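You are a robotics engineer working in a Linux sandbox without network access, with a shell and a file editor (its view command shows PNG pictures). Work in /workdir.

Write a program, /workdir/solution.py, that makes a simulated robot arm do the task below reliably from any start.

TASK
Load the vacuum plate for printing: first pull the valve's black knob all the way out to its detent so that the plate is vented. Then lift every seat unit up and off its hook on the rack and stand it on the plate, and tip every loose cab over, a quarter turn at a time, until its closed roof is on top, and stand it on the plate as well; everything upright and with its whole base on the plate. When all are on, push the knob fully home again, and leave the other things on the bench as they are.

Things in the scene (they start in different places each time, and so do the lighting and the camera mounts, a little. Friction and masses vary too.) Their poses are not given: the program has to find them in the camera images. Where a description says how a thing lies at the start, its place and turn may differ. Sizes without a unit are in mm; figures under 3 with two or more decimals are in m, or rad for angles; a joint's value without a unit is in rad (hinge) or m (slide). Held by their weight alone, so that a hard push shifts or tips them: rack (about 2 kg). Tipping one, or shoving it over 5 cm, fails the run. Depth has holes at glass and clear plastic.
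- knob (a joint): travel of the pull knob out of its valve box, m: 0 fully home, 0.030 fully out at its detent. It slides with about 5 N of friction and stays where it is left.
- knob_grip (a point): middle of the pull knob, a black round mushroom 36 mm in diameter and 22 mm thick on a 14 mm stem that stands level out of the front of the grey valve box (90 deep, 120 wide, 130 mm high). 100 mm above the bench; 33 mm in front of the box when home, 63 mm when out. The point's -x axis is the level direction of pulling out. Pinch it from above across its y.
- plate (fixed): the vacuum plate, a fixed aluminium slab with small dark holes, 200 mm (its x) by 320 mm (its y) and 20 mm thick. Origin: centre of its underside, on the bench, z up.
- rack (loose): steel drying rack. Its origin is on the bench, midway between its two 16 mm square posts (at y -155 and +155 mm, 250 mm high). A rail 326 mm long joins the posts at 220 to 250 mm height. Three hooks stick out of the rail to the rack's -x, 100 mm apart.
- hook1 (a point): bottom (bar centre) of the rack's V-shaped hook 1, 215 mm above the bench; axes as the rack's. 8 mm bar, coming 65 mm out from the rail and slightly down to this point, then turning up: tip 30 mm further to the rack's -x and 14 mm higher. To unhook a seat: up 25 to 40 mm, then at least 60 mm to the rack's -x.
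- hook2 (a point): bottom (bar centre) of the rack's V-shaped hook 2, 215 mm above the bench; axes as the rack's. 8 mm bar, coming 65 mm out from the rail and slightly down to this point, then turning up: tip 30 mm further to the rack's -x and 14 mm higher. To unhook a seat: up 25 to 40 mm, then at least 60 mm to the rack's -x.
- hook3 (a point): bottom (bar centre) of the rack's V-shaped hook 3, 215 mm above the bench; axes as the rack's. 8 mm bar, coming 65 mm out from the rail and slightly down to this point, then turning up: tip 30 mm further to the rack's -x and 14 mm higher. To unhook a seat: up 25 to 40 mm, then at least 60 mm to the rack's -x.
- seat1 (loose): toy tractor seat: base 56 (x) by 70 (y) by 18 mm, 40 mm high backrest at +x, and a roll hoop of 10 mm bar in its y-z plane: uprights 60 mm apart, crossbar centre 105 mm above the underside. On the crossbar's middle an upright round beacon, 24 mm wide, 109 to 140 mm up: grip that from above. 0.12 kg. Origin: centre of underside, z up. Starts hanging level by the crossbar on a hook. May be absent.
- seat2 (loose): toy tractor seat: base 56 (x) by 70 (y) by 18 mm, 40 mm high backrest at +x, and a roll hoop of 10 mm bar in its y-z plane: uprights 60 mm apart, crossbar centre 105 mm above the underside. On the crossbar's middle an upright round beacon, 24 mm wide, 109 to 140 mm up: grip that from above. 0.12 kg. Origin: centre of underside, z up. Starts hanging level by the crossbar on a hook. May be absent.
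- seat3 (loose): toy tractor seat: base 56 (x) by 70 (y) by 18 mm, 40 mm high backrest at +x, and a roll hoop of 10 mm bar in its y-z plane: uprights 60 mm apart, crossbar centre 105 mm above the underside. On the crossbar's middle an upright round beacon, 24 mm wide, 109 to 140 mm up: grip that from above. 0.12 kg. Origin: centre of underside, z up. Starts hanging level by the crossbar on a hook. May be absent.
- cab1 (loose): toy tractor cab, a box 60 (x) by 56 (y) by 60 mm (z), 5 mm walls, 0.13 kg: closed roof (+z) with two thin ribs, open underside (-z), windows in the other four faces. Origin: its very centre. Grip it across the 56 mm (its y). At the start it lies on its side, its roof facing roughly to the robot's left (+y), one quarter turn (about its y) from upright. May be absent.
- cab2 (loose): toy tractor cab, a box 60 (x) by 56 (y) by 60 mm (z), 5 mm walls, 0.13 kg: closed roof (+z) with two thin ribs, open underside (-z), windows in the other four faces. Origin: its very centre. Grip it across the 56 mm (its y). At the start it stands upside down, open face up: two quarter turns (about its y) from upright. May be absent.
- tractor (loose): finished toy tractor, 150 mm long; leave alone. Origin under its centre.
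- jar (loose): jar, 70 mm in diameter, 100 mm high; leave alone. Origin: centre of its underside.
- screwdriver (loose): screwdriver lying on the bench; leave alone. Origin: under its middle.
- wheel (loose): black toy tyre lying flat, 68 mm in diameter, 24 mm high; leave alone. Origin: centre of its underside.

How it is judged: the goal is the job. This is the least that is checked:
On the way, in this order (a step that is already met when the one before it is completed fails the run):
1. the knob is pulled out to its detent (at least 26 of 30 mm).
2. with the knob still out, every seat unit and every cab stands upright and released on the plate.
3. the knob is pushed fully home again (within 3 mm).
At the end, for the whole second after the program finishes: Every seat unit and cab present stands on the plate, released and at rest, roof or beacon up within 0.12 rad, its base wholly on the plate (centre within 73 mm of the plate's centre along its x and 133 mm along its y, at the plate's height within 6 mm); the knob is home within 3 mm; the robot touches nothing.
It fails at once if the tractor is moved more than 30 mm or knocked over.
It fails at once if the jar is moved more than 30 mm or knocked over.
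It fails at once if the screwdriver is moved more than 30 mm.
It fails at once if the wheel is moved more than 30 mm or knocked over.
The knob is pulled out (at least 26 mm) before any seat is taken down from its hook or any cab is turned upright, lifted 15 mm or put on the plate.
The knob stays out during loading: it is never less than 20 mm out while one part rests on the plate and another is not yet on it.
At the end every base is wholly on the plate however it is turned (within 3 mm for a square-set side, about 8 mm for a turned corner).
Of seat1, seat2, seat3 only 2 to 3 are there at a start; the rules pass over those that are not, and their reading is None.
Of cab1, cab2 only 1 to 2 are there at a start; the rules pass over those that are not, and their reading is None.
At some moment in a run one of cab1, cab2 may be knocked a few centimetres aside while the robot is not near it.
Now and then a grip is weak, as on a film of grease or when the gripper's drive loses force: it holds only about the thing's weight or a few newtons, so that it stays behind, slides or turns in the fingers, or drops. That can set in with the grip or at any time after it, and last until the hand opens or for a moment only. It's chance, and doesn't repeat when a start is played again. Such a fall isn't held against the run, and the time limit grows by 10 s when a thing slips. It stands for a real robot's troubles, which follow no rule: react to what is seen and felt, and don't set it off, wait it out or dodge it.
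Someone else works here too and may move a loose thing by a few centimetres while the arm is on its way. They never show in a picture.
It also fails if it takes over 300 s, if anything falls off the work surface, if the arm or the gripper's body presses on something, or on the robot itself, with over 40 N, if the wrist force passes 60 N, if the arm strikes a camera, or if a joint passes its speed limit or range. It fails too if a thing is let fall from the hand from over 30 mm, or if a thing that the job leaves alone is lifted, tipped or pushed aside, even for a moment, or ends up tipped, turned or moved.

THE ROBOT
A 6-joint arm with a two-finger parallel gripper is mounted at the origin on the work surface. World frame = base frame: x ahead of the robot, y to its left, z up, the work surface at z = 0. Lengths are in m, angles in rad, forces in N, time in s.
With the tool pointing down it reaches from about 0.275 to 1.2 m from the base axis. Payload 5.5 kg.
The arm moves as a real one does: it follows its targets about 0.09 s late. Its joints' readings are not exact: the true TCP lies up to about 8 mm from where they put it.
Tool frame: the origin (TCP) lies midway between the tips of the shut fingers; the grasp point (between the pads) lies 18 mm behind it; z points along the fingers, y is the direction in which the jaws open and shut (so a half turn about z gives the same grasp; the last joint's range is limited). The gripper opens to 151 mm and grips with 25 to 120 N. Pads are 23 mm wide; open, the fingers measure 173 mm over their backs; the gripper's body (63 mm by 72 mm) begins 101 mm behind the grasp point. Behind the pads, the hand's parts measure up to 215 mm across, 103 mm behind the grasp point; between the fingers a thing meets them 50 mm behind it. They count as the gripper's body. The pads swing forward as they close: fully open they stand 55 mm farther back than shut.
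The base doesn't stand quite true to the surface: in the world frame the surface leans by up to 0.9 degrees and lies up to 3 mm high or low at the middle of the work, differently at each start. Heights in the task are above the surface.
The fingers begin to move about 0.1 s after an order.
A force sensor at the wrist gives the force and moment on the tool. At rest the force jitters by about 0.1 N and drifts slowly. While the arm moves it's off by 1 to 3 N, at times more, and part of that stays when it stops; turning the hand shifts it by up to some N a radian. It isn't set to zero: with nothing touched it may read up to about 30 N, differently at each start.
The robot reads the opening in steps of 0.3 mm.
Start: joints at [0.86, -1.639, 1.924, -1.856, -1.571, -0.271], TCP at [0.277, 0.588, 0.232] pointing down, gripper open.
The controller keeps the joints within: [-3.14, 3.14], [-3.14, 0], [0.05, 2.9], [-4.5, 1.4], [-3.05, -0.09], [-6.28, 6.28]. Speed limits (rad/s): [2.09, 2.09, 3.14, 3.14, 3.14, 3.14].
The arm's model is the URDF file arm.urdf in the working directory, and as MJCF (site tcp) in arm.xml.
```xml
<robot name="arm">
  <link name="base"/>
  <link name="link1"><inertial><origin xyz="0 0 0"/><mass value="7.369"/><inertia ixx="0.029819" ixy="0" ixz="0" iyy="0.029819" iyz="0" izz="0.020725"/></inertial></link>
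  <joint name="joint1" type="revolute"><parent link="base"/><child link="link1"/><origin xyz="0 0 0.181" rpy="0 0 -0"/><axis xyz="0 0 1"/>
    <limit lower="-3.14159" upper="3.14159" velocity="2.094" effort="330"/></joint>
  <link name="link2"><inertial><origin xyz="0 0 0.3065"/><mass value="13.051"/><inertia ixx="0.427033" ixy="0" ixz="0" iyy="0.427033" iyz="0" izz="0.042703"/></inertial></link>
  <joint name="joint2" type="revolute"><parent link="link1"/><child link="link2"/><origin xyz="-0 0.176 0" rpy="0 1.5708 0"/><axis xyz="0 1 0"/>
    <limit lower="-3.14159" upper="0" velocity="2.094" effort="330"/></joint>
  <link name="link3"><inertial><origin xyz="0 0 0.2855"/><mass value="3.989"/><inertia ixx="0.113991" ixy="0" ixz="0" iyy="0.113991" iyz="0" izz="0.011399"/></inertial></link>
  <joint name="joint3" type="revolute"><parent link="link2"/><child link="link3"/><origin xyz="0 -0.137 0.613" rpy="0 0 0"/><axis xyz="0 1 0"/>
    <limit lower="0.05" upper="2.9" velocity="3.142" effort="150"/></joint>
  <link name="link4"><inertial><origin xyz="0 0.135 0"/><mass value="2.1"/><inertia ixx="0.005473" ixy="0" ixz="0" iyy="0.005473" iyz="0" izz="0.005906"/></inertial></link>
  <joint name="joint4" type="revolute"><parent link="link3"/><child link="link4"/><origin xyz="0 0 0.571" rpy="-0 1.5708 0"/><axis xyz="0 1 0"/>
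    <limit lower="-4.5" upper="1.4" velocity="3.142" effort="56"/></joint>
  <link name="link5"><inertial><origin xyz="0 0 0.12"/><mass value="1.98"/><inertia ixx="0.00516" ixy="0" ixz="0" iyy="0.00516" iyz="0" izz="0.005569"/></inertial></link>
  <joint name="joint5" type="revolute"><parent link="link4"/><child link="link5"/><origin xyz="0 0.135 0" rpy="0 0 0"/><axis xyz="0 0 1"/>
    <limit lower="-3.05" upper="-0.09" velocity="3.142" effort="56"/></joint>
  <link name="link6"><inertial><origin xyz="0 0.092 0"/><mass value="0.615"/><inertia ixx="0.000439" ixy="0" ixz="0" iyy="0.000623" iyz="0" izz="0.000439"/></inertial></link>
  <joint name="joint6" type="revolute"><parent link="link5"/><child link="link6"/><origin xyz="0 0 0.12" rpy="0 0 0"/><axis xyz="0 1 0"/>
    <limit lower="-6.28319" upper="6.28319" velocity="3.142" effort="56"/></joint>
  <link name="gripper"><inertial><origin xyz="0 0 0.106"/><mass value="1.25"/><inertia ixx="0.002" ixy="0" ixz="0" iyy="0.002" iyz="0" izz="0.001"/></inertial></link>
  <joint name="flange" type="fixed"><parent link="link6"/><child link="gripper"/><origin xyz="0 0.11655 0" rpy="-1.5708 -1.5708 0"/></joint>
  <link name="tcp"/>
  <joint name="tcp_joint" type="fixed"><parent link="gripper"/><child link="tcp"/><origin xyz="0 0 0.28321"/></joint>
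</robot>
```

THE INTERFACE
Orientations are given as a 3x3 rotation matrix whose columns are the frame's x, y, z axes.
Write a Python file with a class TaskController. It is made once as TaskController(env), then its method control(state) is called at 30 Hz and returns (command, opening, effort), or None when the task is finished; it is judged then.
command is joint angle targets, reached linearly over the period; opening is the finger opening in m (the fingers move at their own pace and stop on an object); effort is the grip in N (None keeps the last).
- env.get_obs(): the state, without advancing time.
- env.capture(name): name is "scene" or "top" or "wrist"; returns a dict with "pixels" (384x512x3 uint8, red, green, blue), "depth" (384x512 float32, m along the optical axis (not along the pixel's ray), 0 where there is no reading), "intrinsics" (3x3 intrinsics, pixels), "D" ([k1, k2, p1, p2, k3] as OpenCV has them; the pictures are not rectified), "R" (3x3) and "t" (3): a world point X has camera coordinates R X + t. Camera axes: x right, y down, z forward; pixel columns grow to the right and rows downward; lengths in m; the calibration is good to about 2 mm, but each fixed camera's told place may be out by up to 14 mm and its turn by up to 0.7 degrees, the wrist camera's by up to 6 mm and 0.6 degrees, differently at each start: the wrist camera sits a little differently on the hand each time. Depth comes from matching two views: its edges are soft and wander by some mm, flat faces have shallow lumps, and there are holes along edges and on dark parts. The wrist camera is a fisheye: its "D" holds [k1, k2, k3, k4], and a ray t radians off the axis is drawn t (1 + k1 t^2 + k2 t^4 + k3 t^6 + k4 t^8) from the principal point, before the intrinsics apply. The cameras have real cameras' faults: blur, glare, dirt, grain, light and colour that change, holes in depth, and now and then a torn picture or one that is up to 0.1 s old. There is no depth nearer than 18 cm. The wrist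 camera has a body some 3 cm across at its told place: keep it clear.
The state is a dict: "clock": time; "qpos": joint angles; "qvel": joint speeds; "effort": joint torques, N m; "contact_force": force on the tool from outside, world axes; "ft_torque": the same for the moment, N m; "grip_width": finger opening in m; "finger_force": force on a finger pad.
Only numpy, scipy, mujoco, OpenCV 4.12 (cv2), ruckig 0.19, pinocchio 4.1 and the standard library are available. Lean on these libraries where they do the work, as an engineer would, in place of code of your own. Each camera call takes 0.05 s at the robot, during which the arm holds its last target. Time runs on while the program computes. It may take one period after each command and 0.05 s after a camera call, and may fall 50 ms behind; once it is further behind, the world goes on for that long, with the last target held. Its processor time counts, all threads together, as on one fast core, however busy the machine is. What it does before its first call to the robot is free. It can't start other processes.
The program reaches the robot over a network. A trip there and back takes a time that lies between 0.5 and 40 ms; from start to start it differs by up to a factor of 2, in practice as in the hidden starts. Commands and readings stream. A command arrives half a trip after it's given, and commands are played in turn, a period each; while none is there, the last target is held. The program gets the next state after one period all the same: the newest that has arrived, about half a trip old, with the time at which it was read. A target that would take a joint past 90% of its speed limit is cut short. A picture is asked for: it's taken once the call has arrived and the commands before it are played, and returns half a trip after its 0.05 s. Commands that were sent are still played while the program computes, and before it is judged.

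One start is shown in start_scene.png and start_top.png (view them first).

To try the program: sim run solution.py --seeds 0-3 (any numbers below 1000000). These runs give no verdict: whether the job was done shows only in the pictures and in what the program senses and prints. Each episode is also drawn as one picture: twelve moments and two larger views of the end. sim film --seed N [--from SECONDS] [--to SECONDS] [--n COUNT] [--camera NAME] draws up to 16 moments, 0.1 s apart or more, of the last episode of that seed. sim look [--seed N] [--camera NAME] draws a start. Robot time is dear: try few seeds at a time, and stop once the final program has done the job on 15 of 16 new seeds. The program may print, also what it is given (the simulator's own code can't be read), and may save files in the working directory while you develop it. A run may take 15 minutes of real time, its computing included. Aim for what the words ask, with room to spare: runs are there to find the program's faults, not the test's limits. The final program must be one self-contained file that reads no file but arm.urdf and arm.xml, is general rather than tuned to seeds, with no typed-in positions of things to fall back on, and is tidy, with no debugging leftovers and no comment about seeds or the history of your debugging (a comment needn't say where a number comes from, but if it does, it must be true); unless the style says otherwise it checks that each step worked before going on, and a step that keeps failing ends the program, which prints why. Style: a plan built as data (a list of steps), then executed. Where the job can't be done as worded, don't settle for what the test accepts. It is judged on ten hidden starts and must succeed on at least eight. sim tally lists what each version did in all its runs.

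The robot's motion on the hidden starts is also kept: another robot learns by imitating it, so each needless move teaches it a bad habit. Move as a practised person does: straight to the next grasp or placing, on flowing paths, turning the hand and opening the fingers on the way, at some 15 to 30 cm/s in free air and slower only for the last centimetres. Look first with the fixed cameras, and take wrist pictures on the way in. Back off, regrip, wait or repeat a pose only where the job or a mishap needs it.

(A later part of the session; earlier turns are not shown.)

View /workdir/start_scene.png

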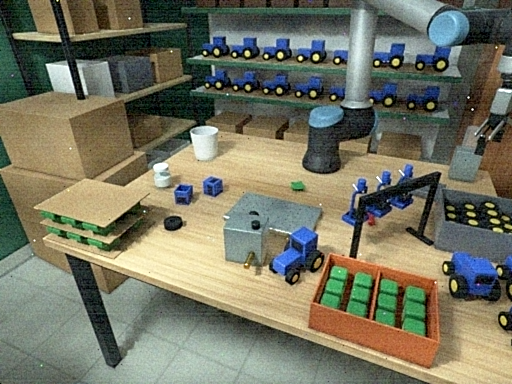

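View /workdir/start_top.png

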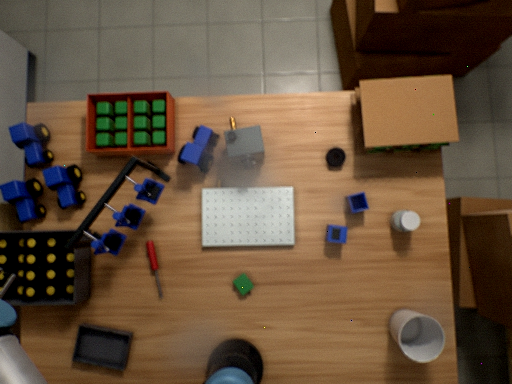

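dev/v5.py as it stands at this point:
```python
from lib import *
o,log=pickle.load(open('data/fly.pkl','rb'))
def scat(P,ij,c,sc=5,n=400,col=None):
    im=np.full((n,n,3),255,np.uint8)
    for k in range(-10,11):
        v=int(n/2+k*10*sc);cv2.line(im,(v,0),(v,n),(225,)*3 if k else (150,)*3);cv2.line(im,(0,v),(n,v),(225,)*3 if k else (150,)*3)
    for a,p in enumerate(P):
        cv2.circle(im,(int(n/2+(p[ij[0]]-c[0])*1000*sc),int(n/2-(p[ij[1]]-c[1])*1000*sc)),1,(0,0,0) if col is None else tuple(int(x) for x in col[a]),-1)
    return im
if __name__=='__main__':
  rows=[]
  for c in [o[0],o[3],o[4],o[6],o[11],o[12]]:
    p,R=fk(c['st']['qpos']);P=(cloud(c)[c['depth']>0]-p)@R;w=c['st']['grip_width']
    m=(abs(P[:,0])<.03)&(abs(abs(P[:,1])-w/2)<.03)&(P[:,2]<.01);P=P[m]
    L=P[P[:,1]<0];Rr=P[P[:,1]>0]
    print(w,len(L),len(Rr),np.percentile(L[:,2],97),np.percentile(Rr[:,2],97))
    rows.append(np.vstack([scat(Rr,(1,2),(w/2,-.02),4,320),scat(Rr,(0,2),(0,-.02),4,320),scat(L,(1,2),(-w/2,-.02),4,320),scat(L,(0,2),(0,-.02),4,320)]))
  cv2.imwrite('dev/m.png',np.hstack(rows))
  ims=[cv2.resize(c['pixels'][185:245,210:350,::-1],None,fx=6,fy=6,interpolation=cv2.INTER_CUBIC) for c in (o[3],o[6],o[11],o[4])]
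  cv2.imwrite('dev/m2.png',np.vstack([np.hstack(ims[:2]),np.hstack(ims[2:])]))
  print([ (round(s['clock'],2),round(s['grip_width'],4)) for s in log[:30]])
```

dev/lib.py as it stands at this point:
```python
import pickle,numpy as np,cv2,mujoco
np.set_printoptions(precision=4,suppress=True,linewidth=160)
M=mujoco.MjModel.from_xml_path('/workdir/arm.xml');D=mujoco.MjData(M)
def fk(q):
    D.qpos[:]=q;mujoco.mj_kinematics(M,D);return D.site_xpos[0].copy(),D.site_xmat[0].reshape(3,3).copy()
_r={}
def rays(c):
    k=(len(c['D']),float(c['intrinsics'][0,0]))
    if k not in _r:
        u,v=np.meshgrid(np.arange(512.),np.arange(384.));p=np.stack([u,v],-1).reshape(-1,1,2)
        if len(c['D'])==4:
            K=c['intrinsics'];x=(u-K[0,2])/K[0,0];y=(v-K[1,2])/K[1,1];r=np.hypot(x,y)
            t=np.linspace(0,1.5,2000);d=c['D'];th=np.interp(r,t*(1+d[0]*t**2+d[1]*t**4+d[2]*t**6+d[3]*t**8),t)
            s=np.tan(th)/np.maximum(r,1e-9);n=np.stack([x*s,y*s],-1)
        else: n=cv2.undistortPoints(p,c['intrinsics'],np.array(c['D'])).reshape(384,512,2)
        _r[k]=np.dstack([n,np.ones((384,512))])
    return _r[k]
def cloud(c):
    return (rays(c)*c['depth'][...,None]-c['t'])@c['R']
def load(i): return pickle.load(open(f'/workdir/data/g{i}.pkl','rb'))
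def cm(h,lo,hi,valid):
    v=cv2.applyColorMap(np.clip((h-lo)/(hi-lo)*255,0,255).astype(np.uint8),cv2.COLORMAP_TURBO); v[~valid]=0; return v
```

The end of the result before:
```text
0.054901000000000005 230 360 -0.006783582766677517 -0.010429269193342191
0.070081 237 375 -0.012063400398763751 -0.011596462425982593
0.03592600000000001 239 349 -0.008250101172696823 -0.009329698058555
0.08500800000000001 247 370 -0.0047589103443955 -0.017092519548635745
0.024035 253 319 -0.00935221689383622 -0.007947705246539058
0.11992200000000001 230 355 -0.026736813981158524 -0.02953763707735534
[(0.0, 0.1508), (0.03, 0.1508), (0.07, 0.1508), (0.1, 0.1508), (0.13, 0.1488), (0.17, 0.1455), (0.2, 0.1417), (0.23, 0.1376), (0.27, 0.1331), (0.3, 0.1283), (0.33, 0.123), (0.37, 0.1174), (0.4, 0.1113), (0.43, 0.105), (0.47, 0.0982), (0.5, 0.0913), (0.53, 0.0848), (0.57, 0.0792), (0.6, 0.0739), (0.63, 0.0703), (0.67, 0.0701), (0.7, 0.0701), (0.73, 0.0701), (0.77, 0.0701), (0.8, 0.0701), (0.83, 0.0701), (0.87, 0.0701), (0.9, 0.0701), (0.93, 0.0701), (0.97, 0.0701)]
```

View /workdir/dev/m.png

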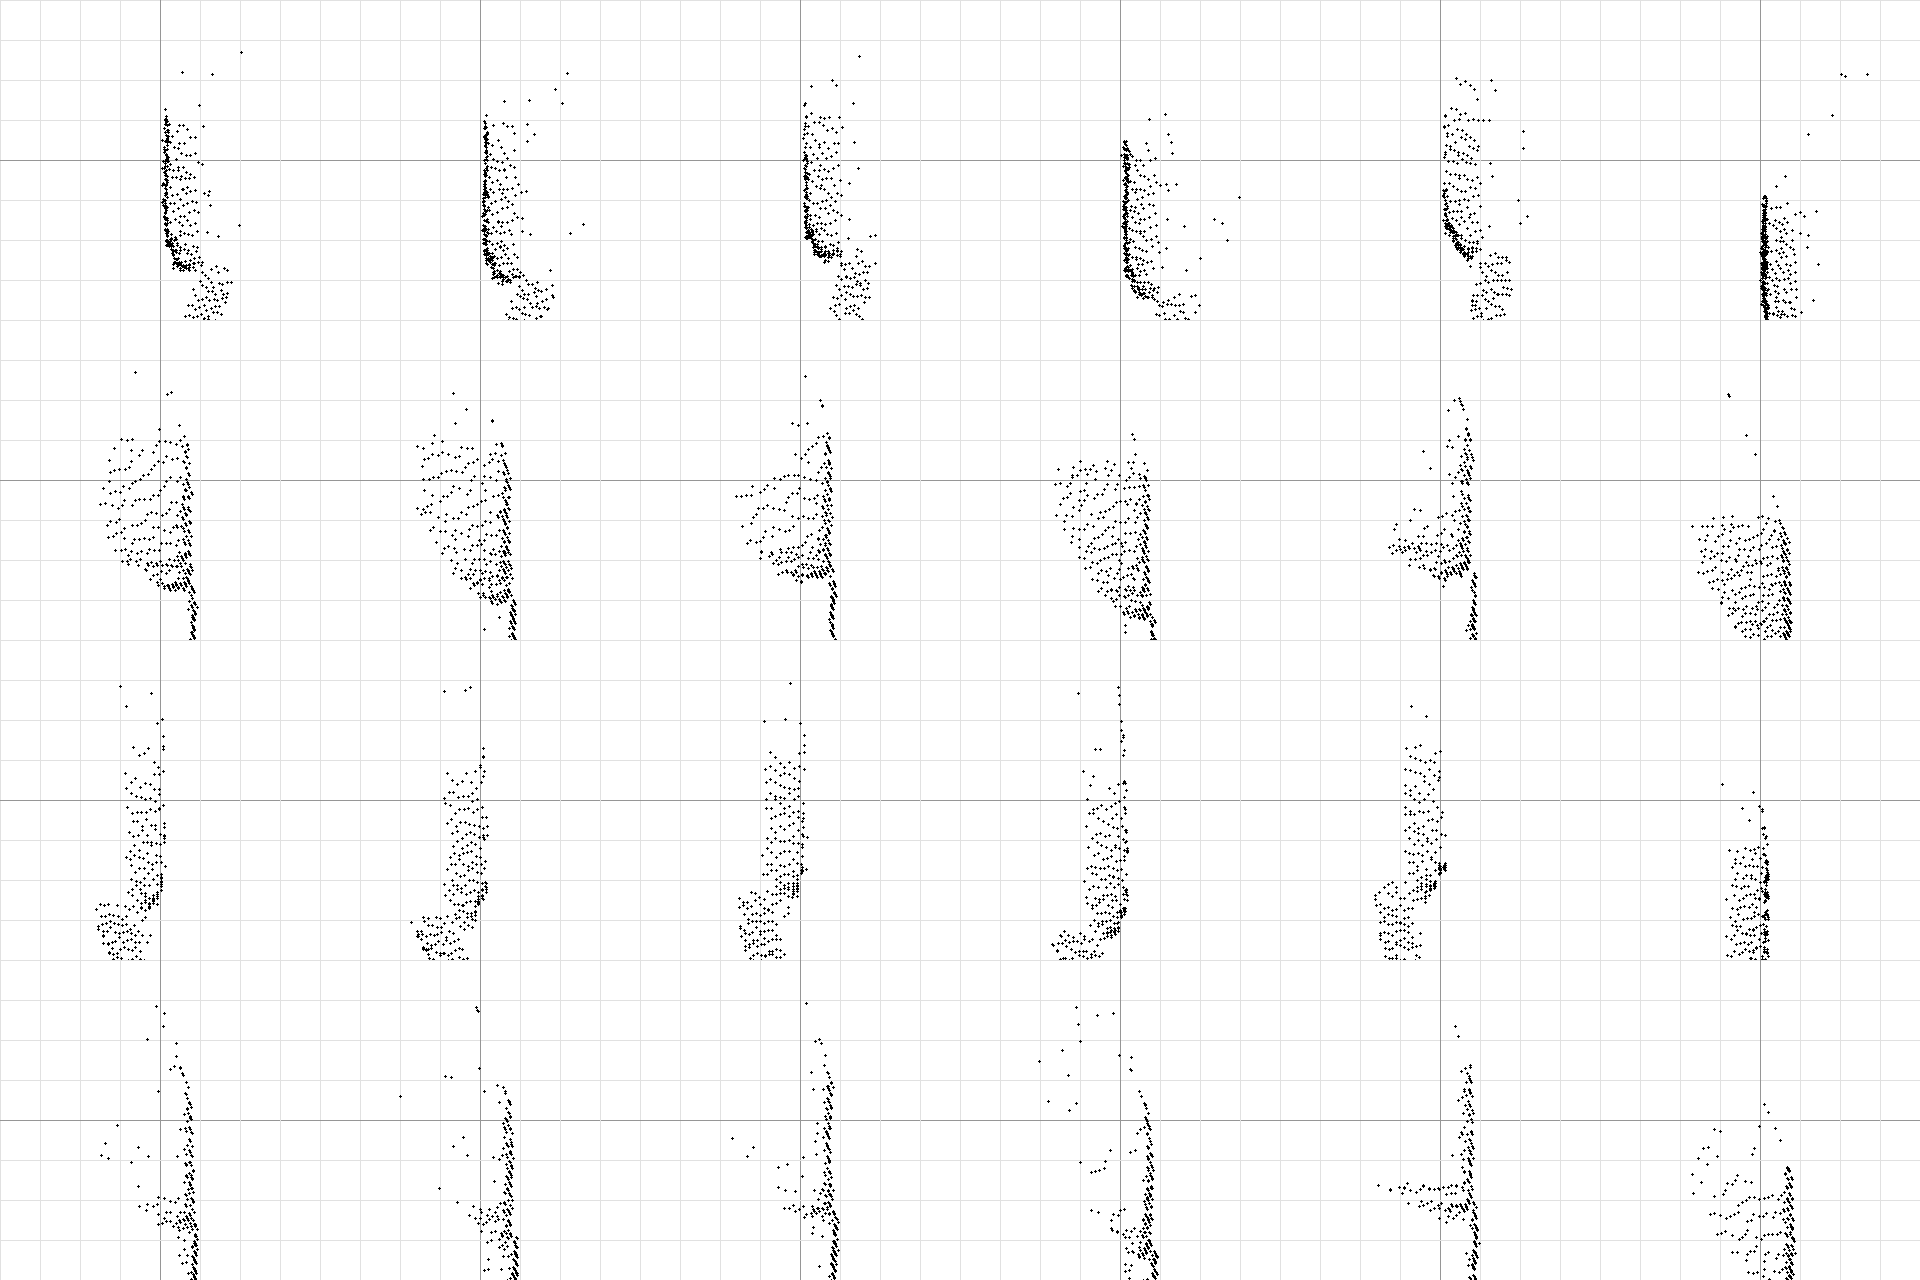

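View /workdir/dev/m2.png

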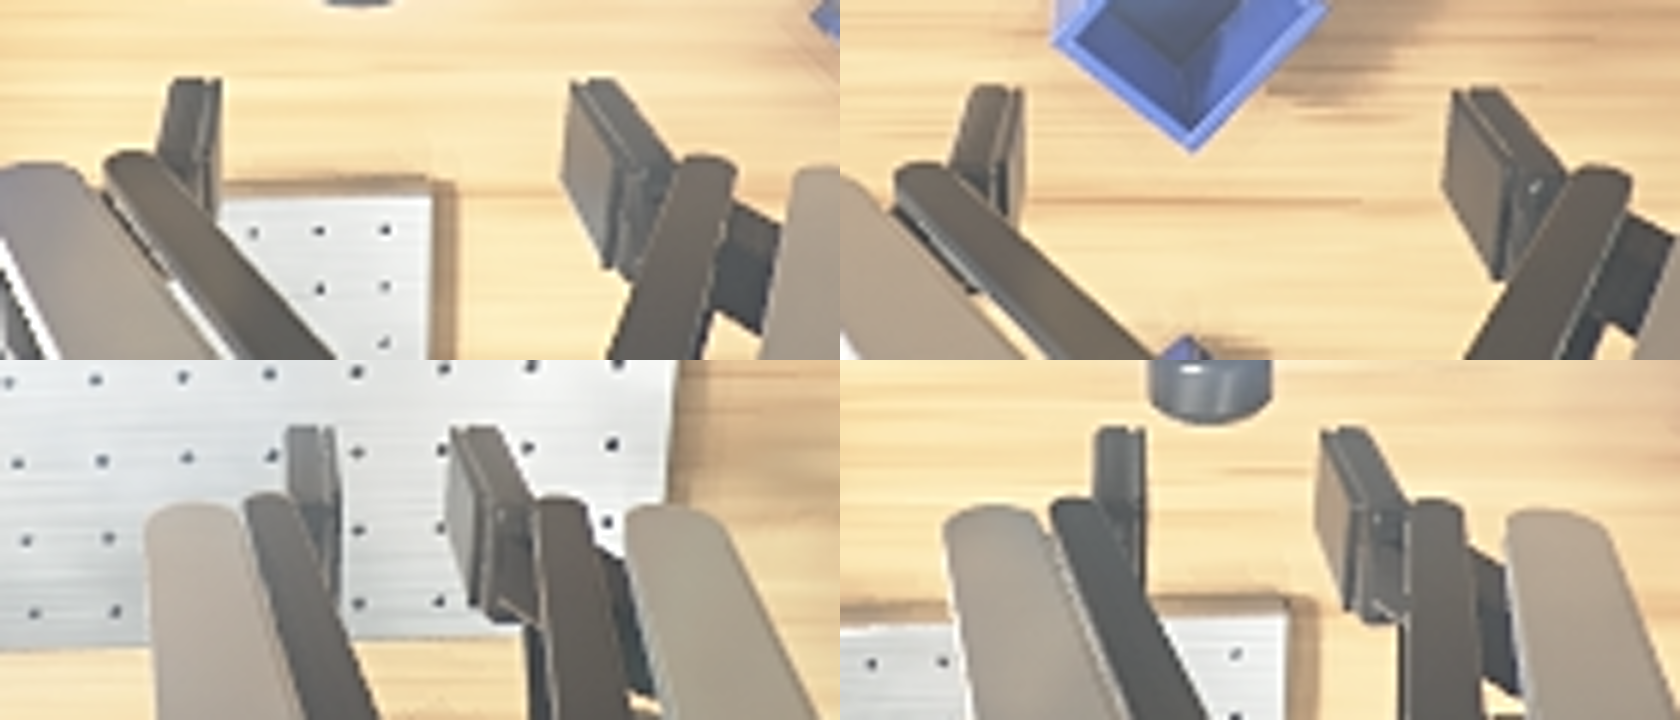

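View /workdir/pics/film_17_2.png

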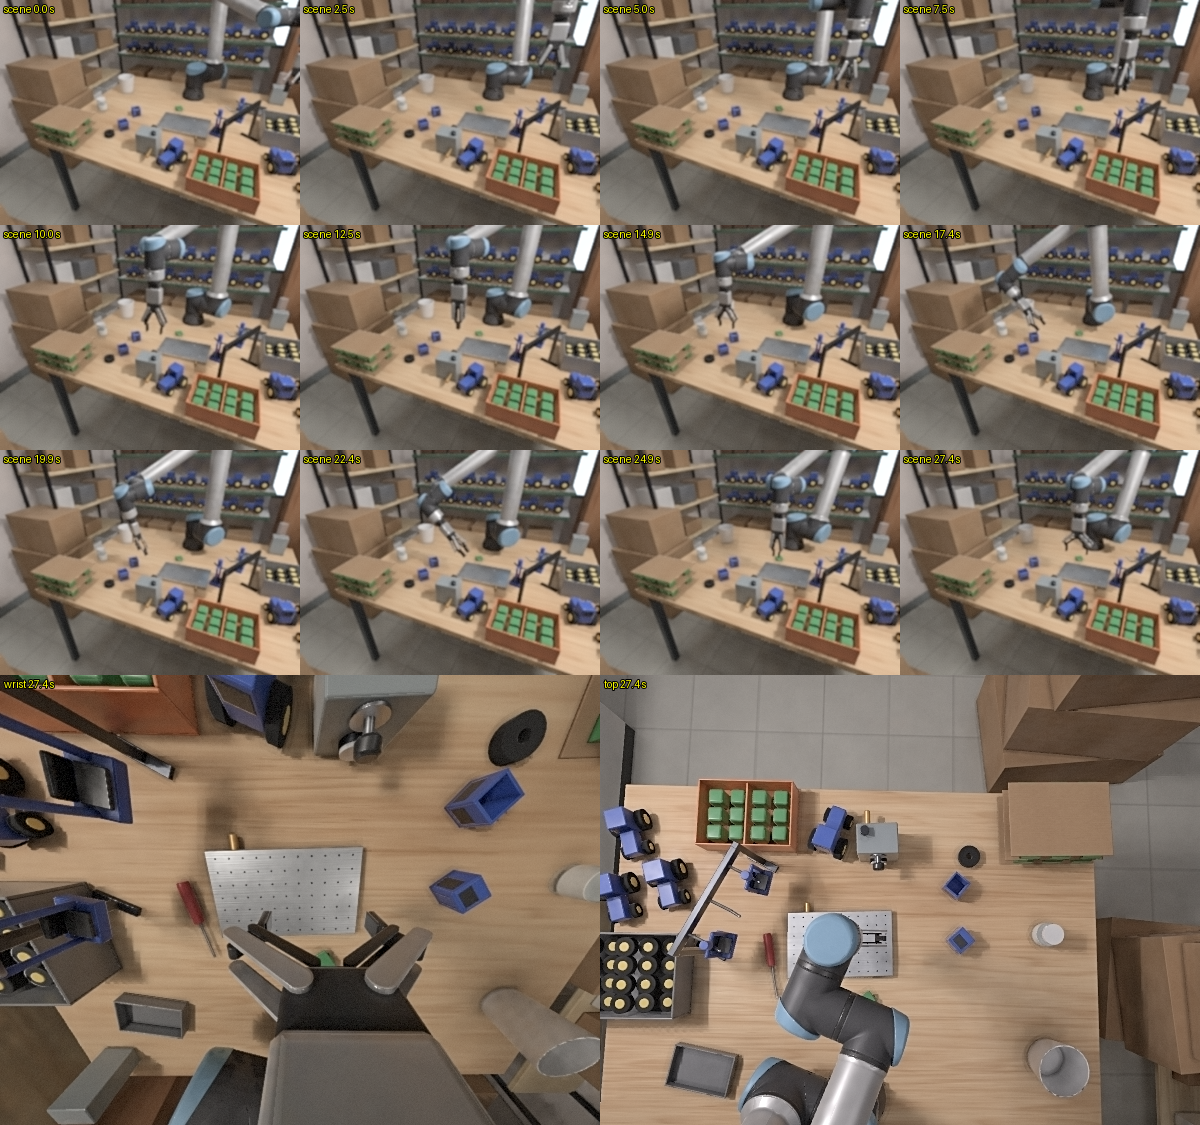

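```bash
cd /workdir; cat > dev/v6.py <<'E'
from v5 import *
from scipy.spatial.transform import Rotation as Ro
def lev(c):
    P=cloud(c);v=c['depth']>0;Q=P[v];cam=-c['R'].T@c['t'];Q=Q[(abs(Q[:,2])<.03)&(np.hypot(*(Q[:,:2]-cam[:2]).T)<.45)];A=np.c_[Q[:,:2],np.ones(len(Q))];k=abs(Q[:,2]-np.median(Q[:,2]))<.008
    for t in(.006,.004,.004):
        w=np.linalg.lstsq(A[k],Q[k,2],rcond=None)[0];k=abs(Q[:,2]-A@w)<t
    P[...,2]-=P[...,:2]@w[:2]+w[2];print(w);return P[v],c['pixels'][v][:,::-1]
rows=[]
for idx,c0,zlo,zhi in [((0,1,2),(.45,.365),.11,.3),((0,1,2),(.63,.275),.11,.3)]:
    Ps=[];Cs=[]
    for i in idx:
        P,C=lev(o[i]);m=(np.hypot(*(P[:,:2]-c0).T)<.06)&(P[:,2]>.25)&(P[:,2]<.27);
        b=np.median(P[m&(C[:,0].astype(int)-C[:,2]>20)],0);print('beacon',b)
        m=(np.hypot(*(P[:,:2]-b[:2]).T)<.09)&(P[:,2]>zlo)&(P[:,2]<.27)
        Ps.append((P[m]-[b[0],b[1],0])@Ro.from_euler('z',1.1).as_matrix());Cs.append(C[m]*.7)
    P=np.vstack(Ps);C=np.vstack(Cs);lo=P[:,2]<.2
    rows.append(np.hstack([scat(P,(0,2),(0,.19),3,480,C),scat(P,(1,2),(0,.19),3,480,C),scat(P[lo],(0,1),(0,0),3,480,C[lo]),scat(P[~lo],(0,1),(0,0),3,480,C[~lo])]))
ims=[]
for i,c0 in((7,(.47,-.30)),(9,(.47,-.30)),(6,(.645,-.30)),(4,(.645,-.3))):
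    P,C=lev(o[i]);m=(np.hypot(*(P[:,:2]-c0).T)<.08)&(P[:,2]>.008)&(P[:,2]<.08);P=P[m];C=C[m]
    t=P[:,2]>.055;r=cv2.minAreaRect((P[t,:2]*1000).astype(np.float32));print(r,np.median(P[t,2]))
    P=(P-[r[0][0]/1000,r[0][1]/1000,0])@Ro.from_euler('z',r[2],degrees=True).as_matrix()
    ims.append(scat(P,(0,1),(0,0),6,480,C*.8))
rows.append(np.hstack(ims))
cv2.imwrite('dev/m.png',np.vstack(rows))
P,C=lev(o[3]);m=(np.hypot(*(P[:,:2]-(.76,-.06)).T)<.03);print('box',np.median(P[m,2]))
E
python3 dev/v6.py
cat > dev/probe.py <<'E'
exec(open('/workdir/dev/fly.py').read())
import os
class TaskController(TaskController):
    def go(s,w,T,caps=0,tag=''):
        w=np.array(w);d=w-s.cur;n=int(30*T)
        for i in range(1,n+1):
            u=i/n;x=s.cur+d*(u**3*(10-15*u+6*u*u) if not caps else u);s.q=ik(x[:3],rot(x[3],x[4]),s.q);s.cmd.append((s.st['clock'],x))
            yield s.q,w[5],40
            if caps and i%caps==0: s.cap(tag)
        s.cur=w
    def cap(s,tag):
        c=s.env.capture('wrist');c['st']=s.env.get_obs();c['tag']=tag;s.out.append(c)
    def run(s):
        s.cmd=[];s.q=s.st['qpos'].copy();s.cur=np.array([.2767,.5881,.232,np.arctan2(.9049,.4257),0,.151])
        yield from s.go([.28,.55,.36,1.0,0,.12],1)
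        yield from s.go([.5,-.04,.3,0,0,.08],2.5)
        yield from s.go([.5,-.04,.12,0,0,.08],1.5,3,'move')
        for w in (.1,.08,.06,.045):
            yield from s.go([.5,-.04,.12,0,0,w],.45); s.cap('still');s.cap('still')
        yield from s.go([.5,-.04,.045,0,0,0],1)
        yield from s.go([.5,-.04,.045,0,0,0],.2)
        f0=s.st['contact_force'][2]
        while s.st['contact_force'][2]-f0<4 and s.cur[2]>0: yield from s.go(s.cur-[0,0,.0003,0,0,0],.034)
        yield from s.go(s.cur,.4)
        yield from s.go(s.cur+[0,0,.02,0,0,0],.5)
        i=0
        while os.path.exists(f'/workdir/data/p{i}.pkl'): i+=1
        pickle.dump((s.out,s.log,s.cmd),open(f'data/p{i}.pkl','wb'));print(i)
E
sim run dev/probe.py --seeds 2-5
```

View /workdir/dev/m.png

```text
[-0.0064 -0.0007  0.0038]
beacon [0.4434 0.355  0.2578]
[-0.0051  0.0016  0.0024]
beacon [0.4464 0.355  0.2577]
[-0.0137  0.0084  0.0055]
beacon [0.4504 0.3614 0.2581]
[-0.0064 -0.0007  0.0038]
beacon [0.6171 0.2638 0.2578]
[-0.0051  0.0016  0.0024]
beacon [0.62   0.2636 0.2579]
[-0.0137  0.0084  0.0055]
beacon [0.6237 0.2687 0.258 ]
[-0.0066  0.0134  0.0003]
((462.9086608886719, -310.69366455078125), (55.89927291870117, 58.7444953918457), 41.07362365722656) 0.059696074564076385
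[-0.0153  0.0201  0.0114]
((465.2991638183594, -303.65020751953125), (56.37290573120117, 64.38697052001953), 41.367713928222656) 0.059826051692087656
[-0.0081  0.011   0.0014]
((629.2560424804688, -298.8873291015625), (56.965091705322266, 60.42237091064453), 50.03883743286133) 0.05903511417777006
[-0.0099  0.0069  0.0029]
((626.374267578125, -298.84954833984375), (60.90685272216797, 60.20382308959961), 50.21577835083008) 0.058349973944365356
[-0.0096  0.0069  0.0028]
box 0.12955338412486467
seed 2: ran (14.97 s)
  peaks (forces smoothed over 0.04 s; joint_speed as a share of its limit): {'wrist_N': 42.33, 'joint_speed': 0.51}
  printed:
    3
seed 3: ran (15.56 s, 0.2 s of it while the program computed)
  peaks (forces smoothed over 0.04 s; joint_speed as a share of its limit): {'wrist_N': 51.95, 'joint_speed': 0.51}
  printed:
    0
seed 4: ran (14.66 s)
  peaks (forces smoothed over 0.04 s; joint_speed as a share of its limit): {'wrist_N': 50.23, 'joint_speed': 0.51}
  printed:
    1
seed 5: ran (15.02 s)
  peaks (forces smoothed over 0.04 s; joint_speed as a share of its limit): {'wrist_N': 48.44, 'joint_speed': 0.51}
  printed:
    2
seed 2 drawn, picture: /workdir/pics/film_21_2.png
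seed 3 drawn, picture: /workdir/pics/film_21_3.png
seed 4 drawn, picture: /workdir/pics/film_21_4.png
seed 5 drawn, picture: /workdir/pics/film_21_5.png
4 run
```

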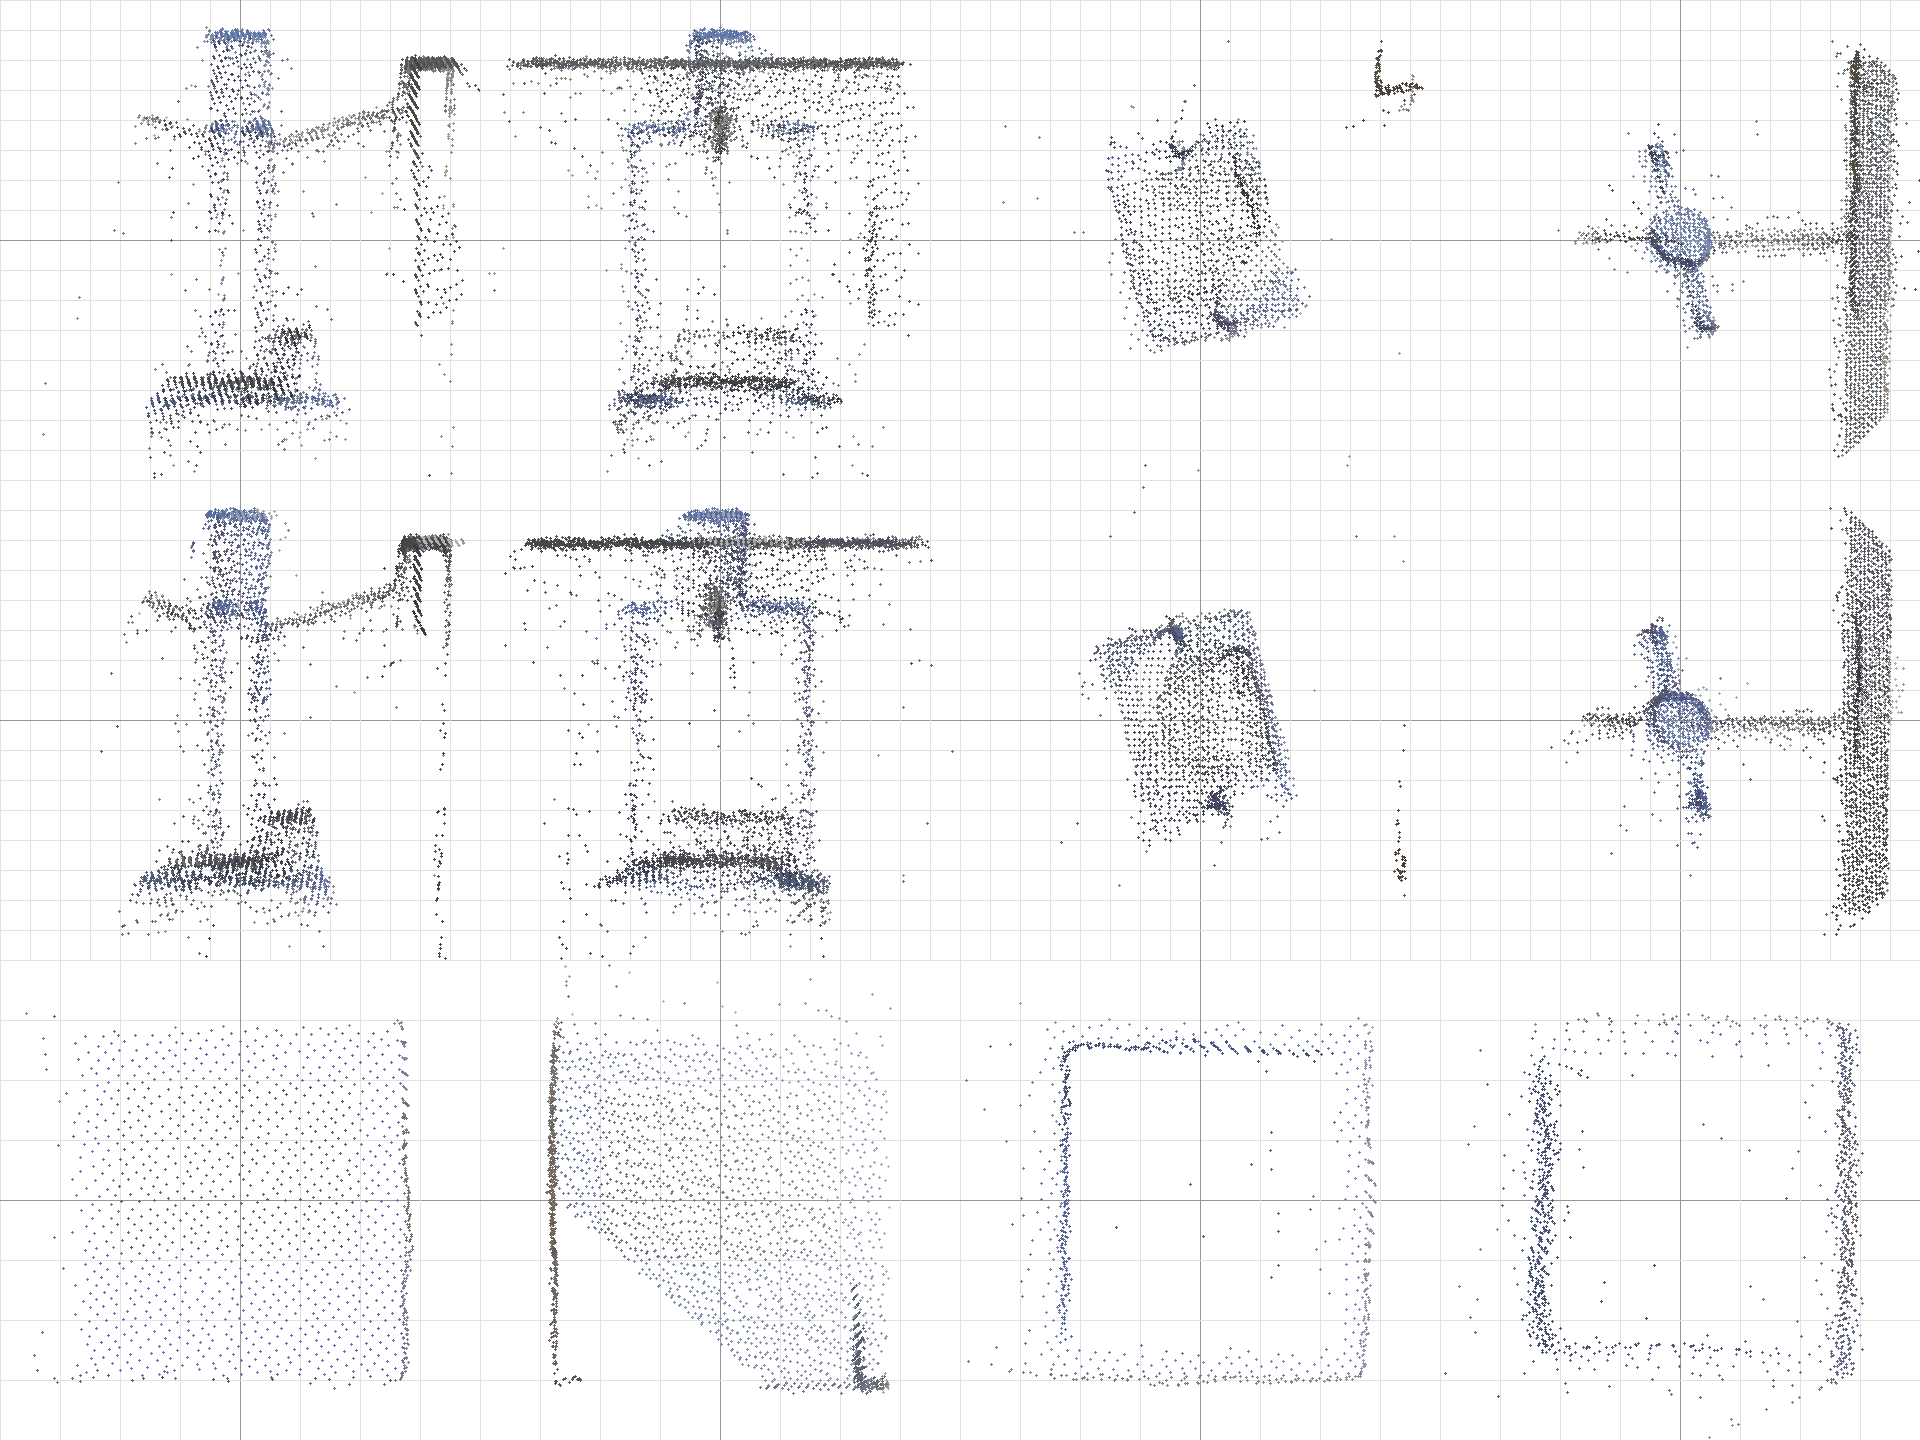

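```bash
cd /workdir; cat > dev/v7.py <<'E'
from lib import *
for i in range(4):
    o,log,cmd=pickle.load(open(f'data/p{i}.pkl','rb'))
    t=np.array([s['clock'] for s in log]);Z=np.array([fk(s['qpos'])[0] for s in log]);F=np.array([s['contact_force'] for s in log])
    ct=np.array([c[0] for c in cmd]);cz=np.array([c[1][2] for c in cmd])
    k=np.argmax(F[:,2]-F[-50,2]>1.5+(t<t[-50])*99)
    print('run',i)
    if i<2:
      for j in range(k-3,k+16): print(round(t[j],3),'cmd %.2f meas %.2f'%(cz[min(j,len(cz)-1)]*1e3,Z[j,2]*1e3),F[j]-F[k-5])
    print('touch z',Z[k,2])
    hs=[]
    for c in o:
        P=cloud(c)[c['depth']>0];m=(np.hypot(P[:,0]-.5,P[:,1]+.04)<.03)&(P[:,2]<.06);hs.append(np.median(P[m,2])*1e3)
    print(np.round(hs,1))
    cam0=None
    for c in o[-8:]:
        p,R=fk(c['st']['qpos']);P=(cloud(c)[c['depth']>0]-p)@R;w=c['st']['grip_width'];back=.08-np.sqrt(.0064-w*w/4)
        P=P+[0,0,back];P[:,1]=abs(P[:,1])-w/2+0*P[:,1];sg=((cloud(c)[c['depth']>0]-p)@R)[:,1]>0
        m=(abs(P[:,0])<.025)&(abs(P[:,1])<.02)&(P[:,2]<.015)&(P[:,2]>-.03)
        x0=np.median(P[m&~sg,0]);Q=P[m&sg];f=Q[(Q[:,0]<x0-.003)];y0=np.median(f[:,1]);f=f[(abs(f[:,1]-y0)<.0012)&(f[:,0]>x0-.018)]
        print('w %.3f dx %.1f dy %.1f n %d z'%(w,(x0-.0115)*1e3,y0*1e3,len(f)),np.round(np.percentile(f[:,2],[80,90,95,100])*1e3,1))
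E
python3 dev/v7.py
```

```text
run 0
13.05 cmd 12.00 meas 13.20 [-0.148  -0.0686 -0.0272]
13.083 cmd 11.70 meas 12.90 [-0.3552 -0.1308 -0.0447]
13.117 cmd 11.40 meas 12.61 [-0.6445 -0.0064 -0.0969]
13.15 cmd 11.40 meas 12.38 [-10.1809   3.0073  20.3682]
13.183 cmd 11.40 meas 12.30 [-18.1004   6.1412  36.659 ]
13.217 cmd 11.40 meas 12.25 [-23.3585   7.6089  45.071 ]
13.25 cmd 11.40 meas 12.27 [-24.4291   8.2013  46.8101]
13.283 cmd 11.40 meas 12.27 [-24.6301   7.9441  46.4525]
13.317 cmd 11.40 meas 12.25 [-24.4259   8.0564  45.9081]
13.35 cmd 11.40 meas 12.25 [-24.1976   7.8885  45.6081]
13.383 cmd 11.40 meas 12.27 [-24.2      7.8302  45.0633]
13.417 cmd 11.40 meas 12.26 [-24.2594   7.8926  44.7141]
13.45 cmd 11.40 meas 12.30 [-24.1503   7.9538  44.6195]
13.483 cmd 11.40 meas 12.26 [-23.9076   7.7688  44.866 ]
13.517 cmd 11.40 meas 12.27 [-24.099    7.7127  44.8222]
13.55 cmd 11.45 meas 12.27 [-23.9402   7.9656  44.7536]
13.583 cmd 11.78 meas 12.29 [-24.1681   7.9023  44.4771]
13.617 cmd 12.56 meas 12.28 [-23.7939   7.7108  43.9766]
13.65 cmd 13.84 meas 12.31 [-20.9025   7.2145  38.4976]
touch z 0.012381683245371145
[13.  12.8 12.6 13.1 12.9 12.9 13.2 12.9 13.  13.2 13.  13.  13.  13.2 13.1 13.4 13.4 13.3 13.4 13.3 13.3 13.4 13.4]
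w 0.100 dx -0.7 dy 0.8 n 113 z [-9.8 -7.4 -5.6 -3.7]
w 0.100 dx -0.8 dy 0.7 n 118 z [-10.1  -7.5  -5.8  -3.2]
w 0.080 dx -0.8 dy 0.9 n 92 z [-9.2 -6.8 -5.6 -2.5]
w 0.080 dx -0.7 dy 0.6 n 98 z [-9.2 -6.2 -4.8 -3. ]
w 0.060 dx -0.7 dy 0.8 n 77 z [-10.4  -7.6  -6.8  -1.8]
w 0.060 dx -0.4 dy 0.5 n 76 z [-9.6 -7.4 -5.2 -3.5]
w 0.045 dx -0.4 dy 0.1 n 54 z [-11.5  -8.   -6.9  -3. ]
w 0.045 dx -0.4 dy 0.3 n 60 z [-10.2  -7.4  -7.   -2.5]
run 1
12.308 cmd 18.90 meas 20.08 [-0.2907 -0.6736  0.1949]
12.342 cmd 18.60 meas 19.80 [-0.0456 -0.3084  0.5863]
12.375 cmd 18.30 meas 19.50 [-0.1407 -0.6779  0.6564]
12.408 cmd 18.00 meas 19.17 [-0.9138 -0.336   3.9362]
12.442 cmd 18.00 meas 19.03 [-10.5175   2.5224  22.4145]
12.475 cmd 18.00 meas 18.97 [-16.9543   4.8821  34.8798]
12.508 cmd 18.00 meas 18.88 [-21.6395   6.5064  43.851 ]
12.542 cmd 18.00 meas 18.93 [-23.2475   6.9578  45.5377]
12.575 cmd 18.00 meas 18.86 [-23.0407   7.2892  45.4058]
12.608 cmd 18.00 meas 18.91 [-23.2976   7.1239  44.6926]
12.642 cmd 18.00 meas 18.89 [-23.3211   7.0692  44.2813]
12.675 cmd 18.00 meas 18.92 [-22.905    7.0492  44.0771]
12.708 cmd 18.00 meas 18.93 [-23.0857   7.0127  43.8931]
12.742 cmd 18.00 meas 18.91 [-22.8755   6.8001  43.7795]
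12.775 cmd 18.00 meas 18.91 [-22.897    7.0602  43.7462]
12.808 cmd 18.00 meas 18.92 [-22.8464   6.8478  43.898 ]
12.842 cmd 18.05 meas 18.89 [-22.8819   6.8421  43.7974]
12.875 cmd 18.38 meas 18.92 [-22.8216   6.8472  43.8376]
12.908 cmd 19.16 meas 18.88 [-22.6614   6.7341  43.1789]
touch z 0.01916743345863614
[13.6 13.5 13.4 13.6 13.5 13.6 13.5 13.4 13.6 13.5 13.6 13.5 13.5 13.5 13.7 13.7 13.7 13.6 13.7 13.7 13.7 13.6 13.7]
w 0.100 dx -0.4 dy 0.1 n 109 z [-4.5 -0.8  2.1  3.6]
w 0.100 dx -0.3 dy 0.2 n 114 z [-4.7 -1.2  1.2  3.3]
w 0.080 dx -0.2 dy 0.7 n 89 z [-3.7 -0.7  0.8  4.5]
w 0.080 dx -0.2 dy 0.6 n 93 z [-4.1 -0.9  0.6  2.7]
w 0.060 dx -0.3 dy 0.7 n 82 z [-3.2 -0.   1.1  4.4]
w 0.060 dx -0.3 dy 0.7 n 78 z [-4.4 -2.   0.3  4.3]
w 0.045 dx -0.2 dy 0.3 n 63 z [-12.2  -7.6  -2.1  -0. ]
w 0.045 dx 0.3 dy 0.4 n 66 z [-10.   -6.5  -3.   -0.3]
run 2
touch z 0.015667669276848373
[13.4 13.2 13.4 13.1 13.7 13.4 13.3 13.3 13.2 13.2 13.2 13.2 13.2 13.1 13.1 13.4 13.3 13.3 13.3 13.4 13.2 13.3 13.3]
w 0.100 dx 3.6 dy 1.9 n 125 z [-6.3 -3.1 -1.   0.4]
w 0.100 dx 3.5 dy 2.0 n 123 z [-6.1 -2.6 -0.9  1.2]
w 0.080 dx 3.5 dy 1.9 n 107 z [-5.6 -2.9 -1.8  1.4]
w 0.080 dx 3.8 dy 1.8 n 101 z [-6.7 -3.  -1.6  1.9]
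w 0.060 dx 3.8 dy 1.8 n 85 z [-7.2 -4.4 -1.7  0.6]
w 0.060 dx 3.7 dy 1.9 n 89 z [-6.6 -2.8 -1.9  1.7]
w 0.045 dx 3.6 dy 2.1 n 75 z [-5.8 -2.5 -1.1  1.9]
w 0.045 dx 3.7 dy 2.0 n 76 z [-6.1 -2.7 -0.4  1.4]
run 3
touch z 0.015563857232669676
[16.2 16.3 16.4 16.3 16.4 16.2 16.3 16.2 16.  16.1 16.  15.8 15.8 15.9 15.9 16.  15.9 15.9 15.8 16.  15.9 15.9 15.8]
w 0.100 dx -4.9 dy 1.5 n 122 z [-8.  -4.7 -3.6 -2.2]
w 0.100 dx -4.6 dy 1.6 n 118 z [-8.7 -6.2 -4.5 -2.6]
w 0.080 dx -4.5 dy 1.3 n 95 z [-9.9 -7.2 -6.1 -1.7]
w 0.080 dx -4.6 dy 1.4 n 93 z [-9.4 -7.1 -5.4 -2.5]
w 0.060 dx -4.7 dy 1.8 n 69 z [-7.9 -6.7 -4.3 -1.8]
w 0.060 dx -4.5 dy 1.5 n 75 z [-10.1  -7.1  -4.4  -1.3]
w 0.045 dx -4.7 dy 1.3 n 56 z [-11.3  -7.7  -5.8  -4.8]
w 0.045 dx -4.3 dy 1.4 n 60 z [-9.4 -5.7 -4.9 -4.3]
```

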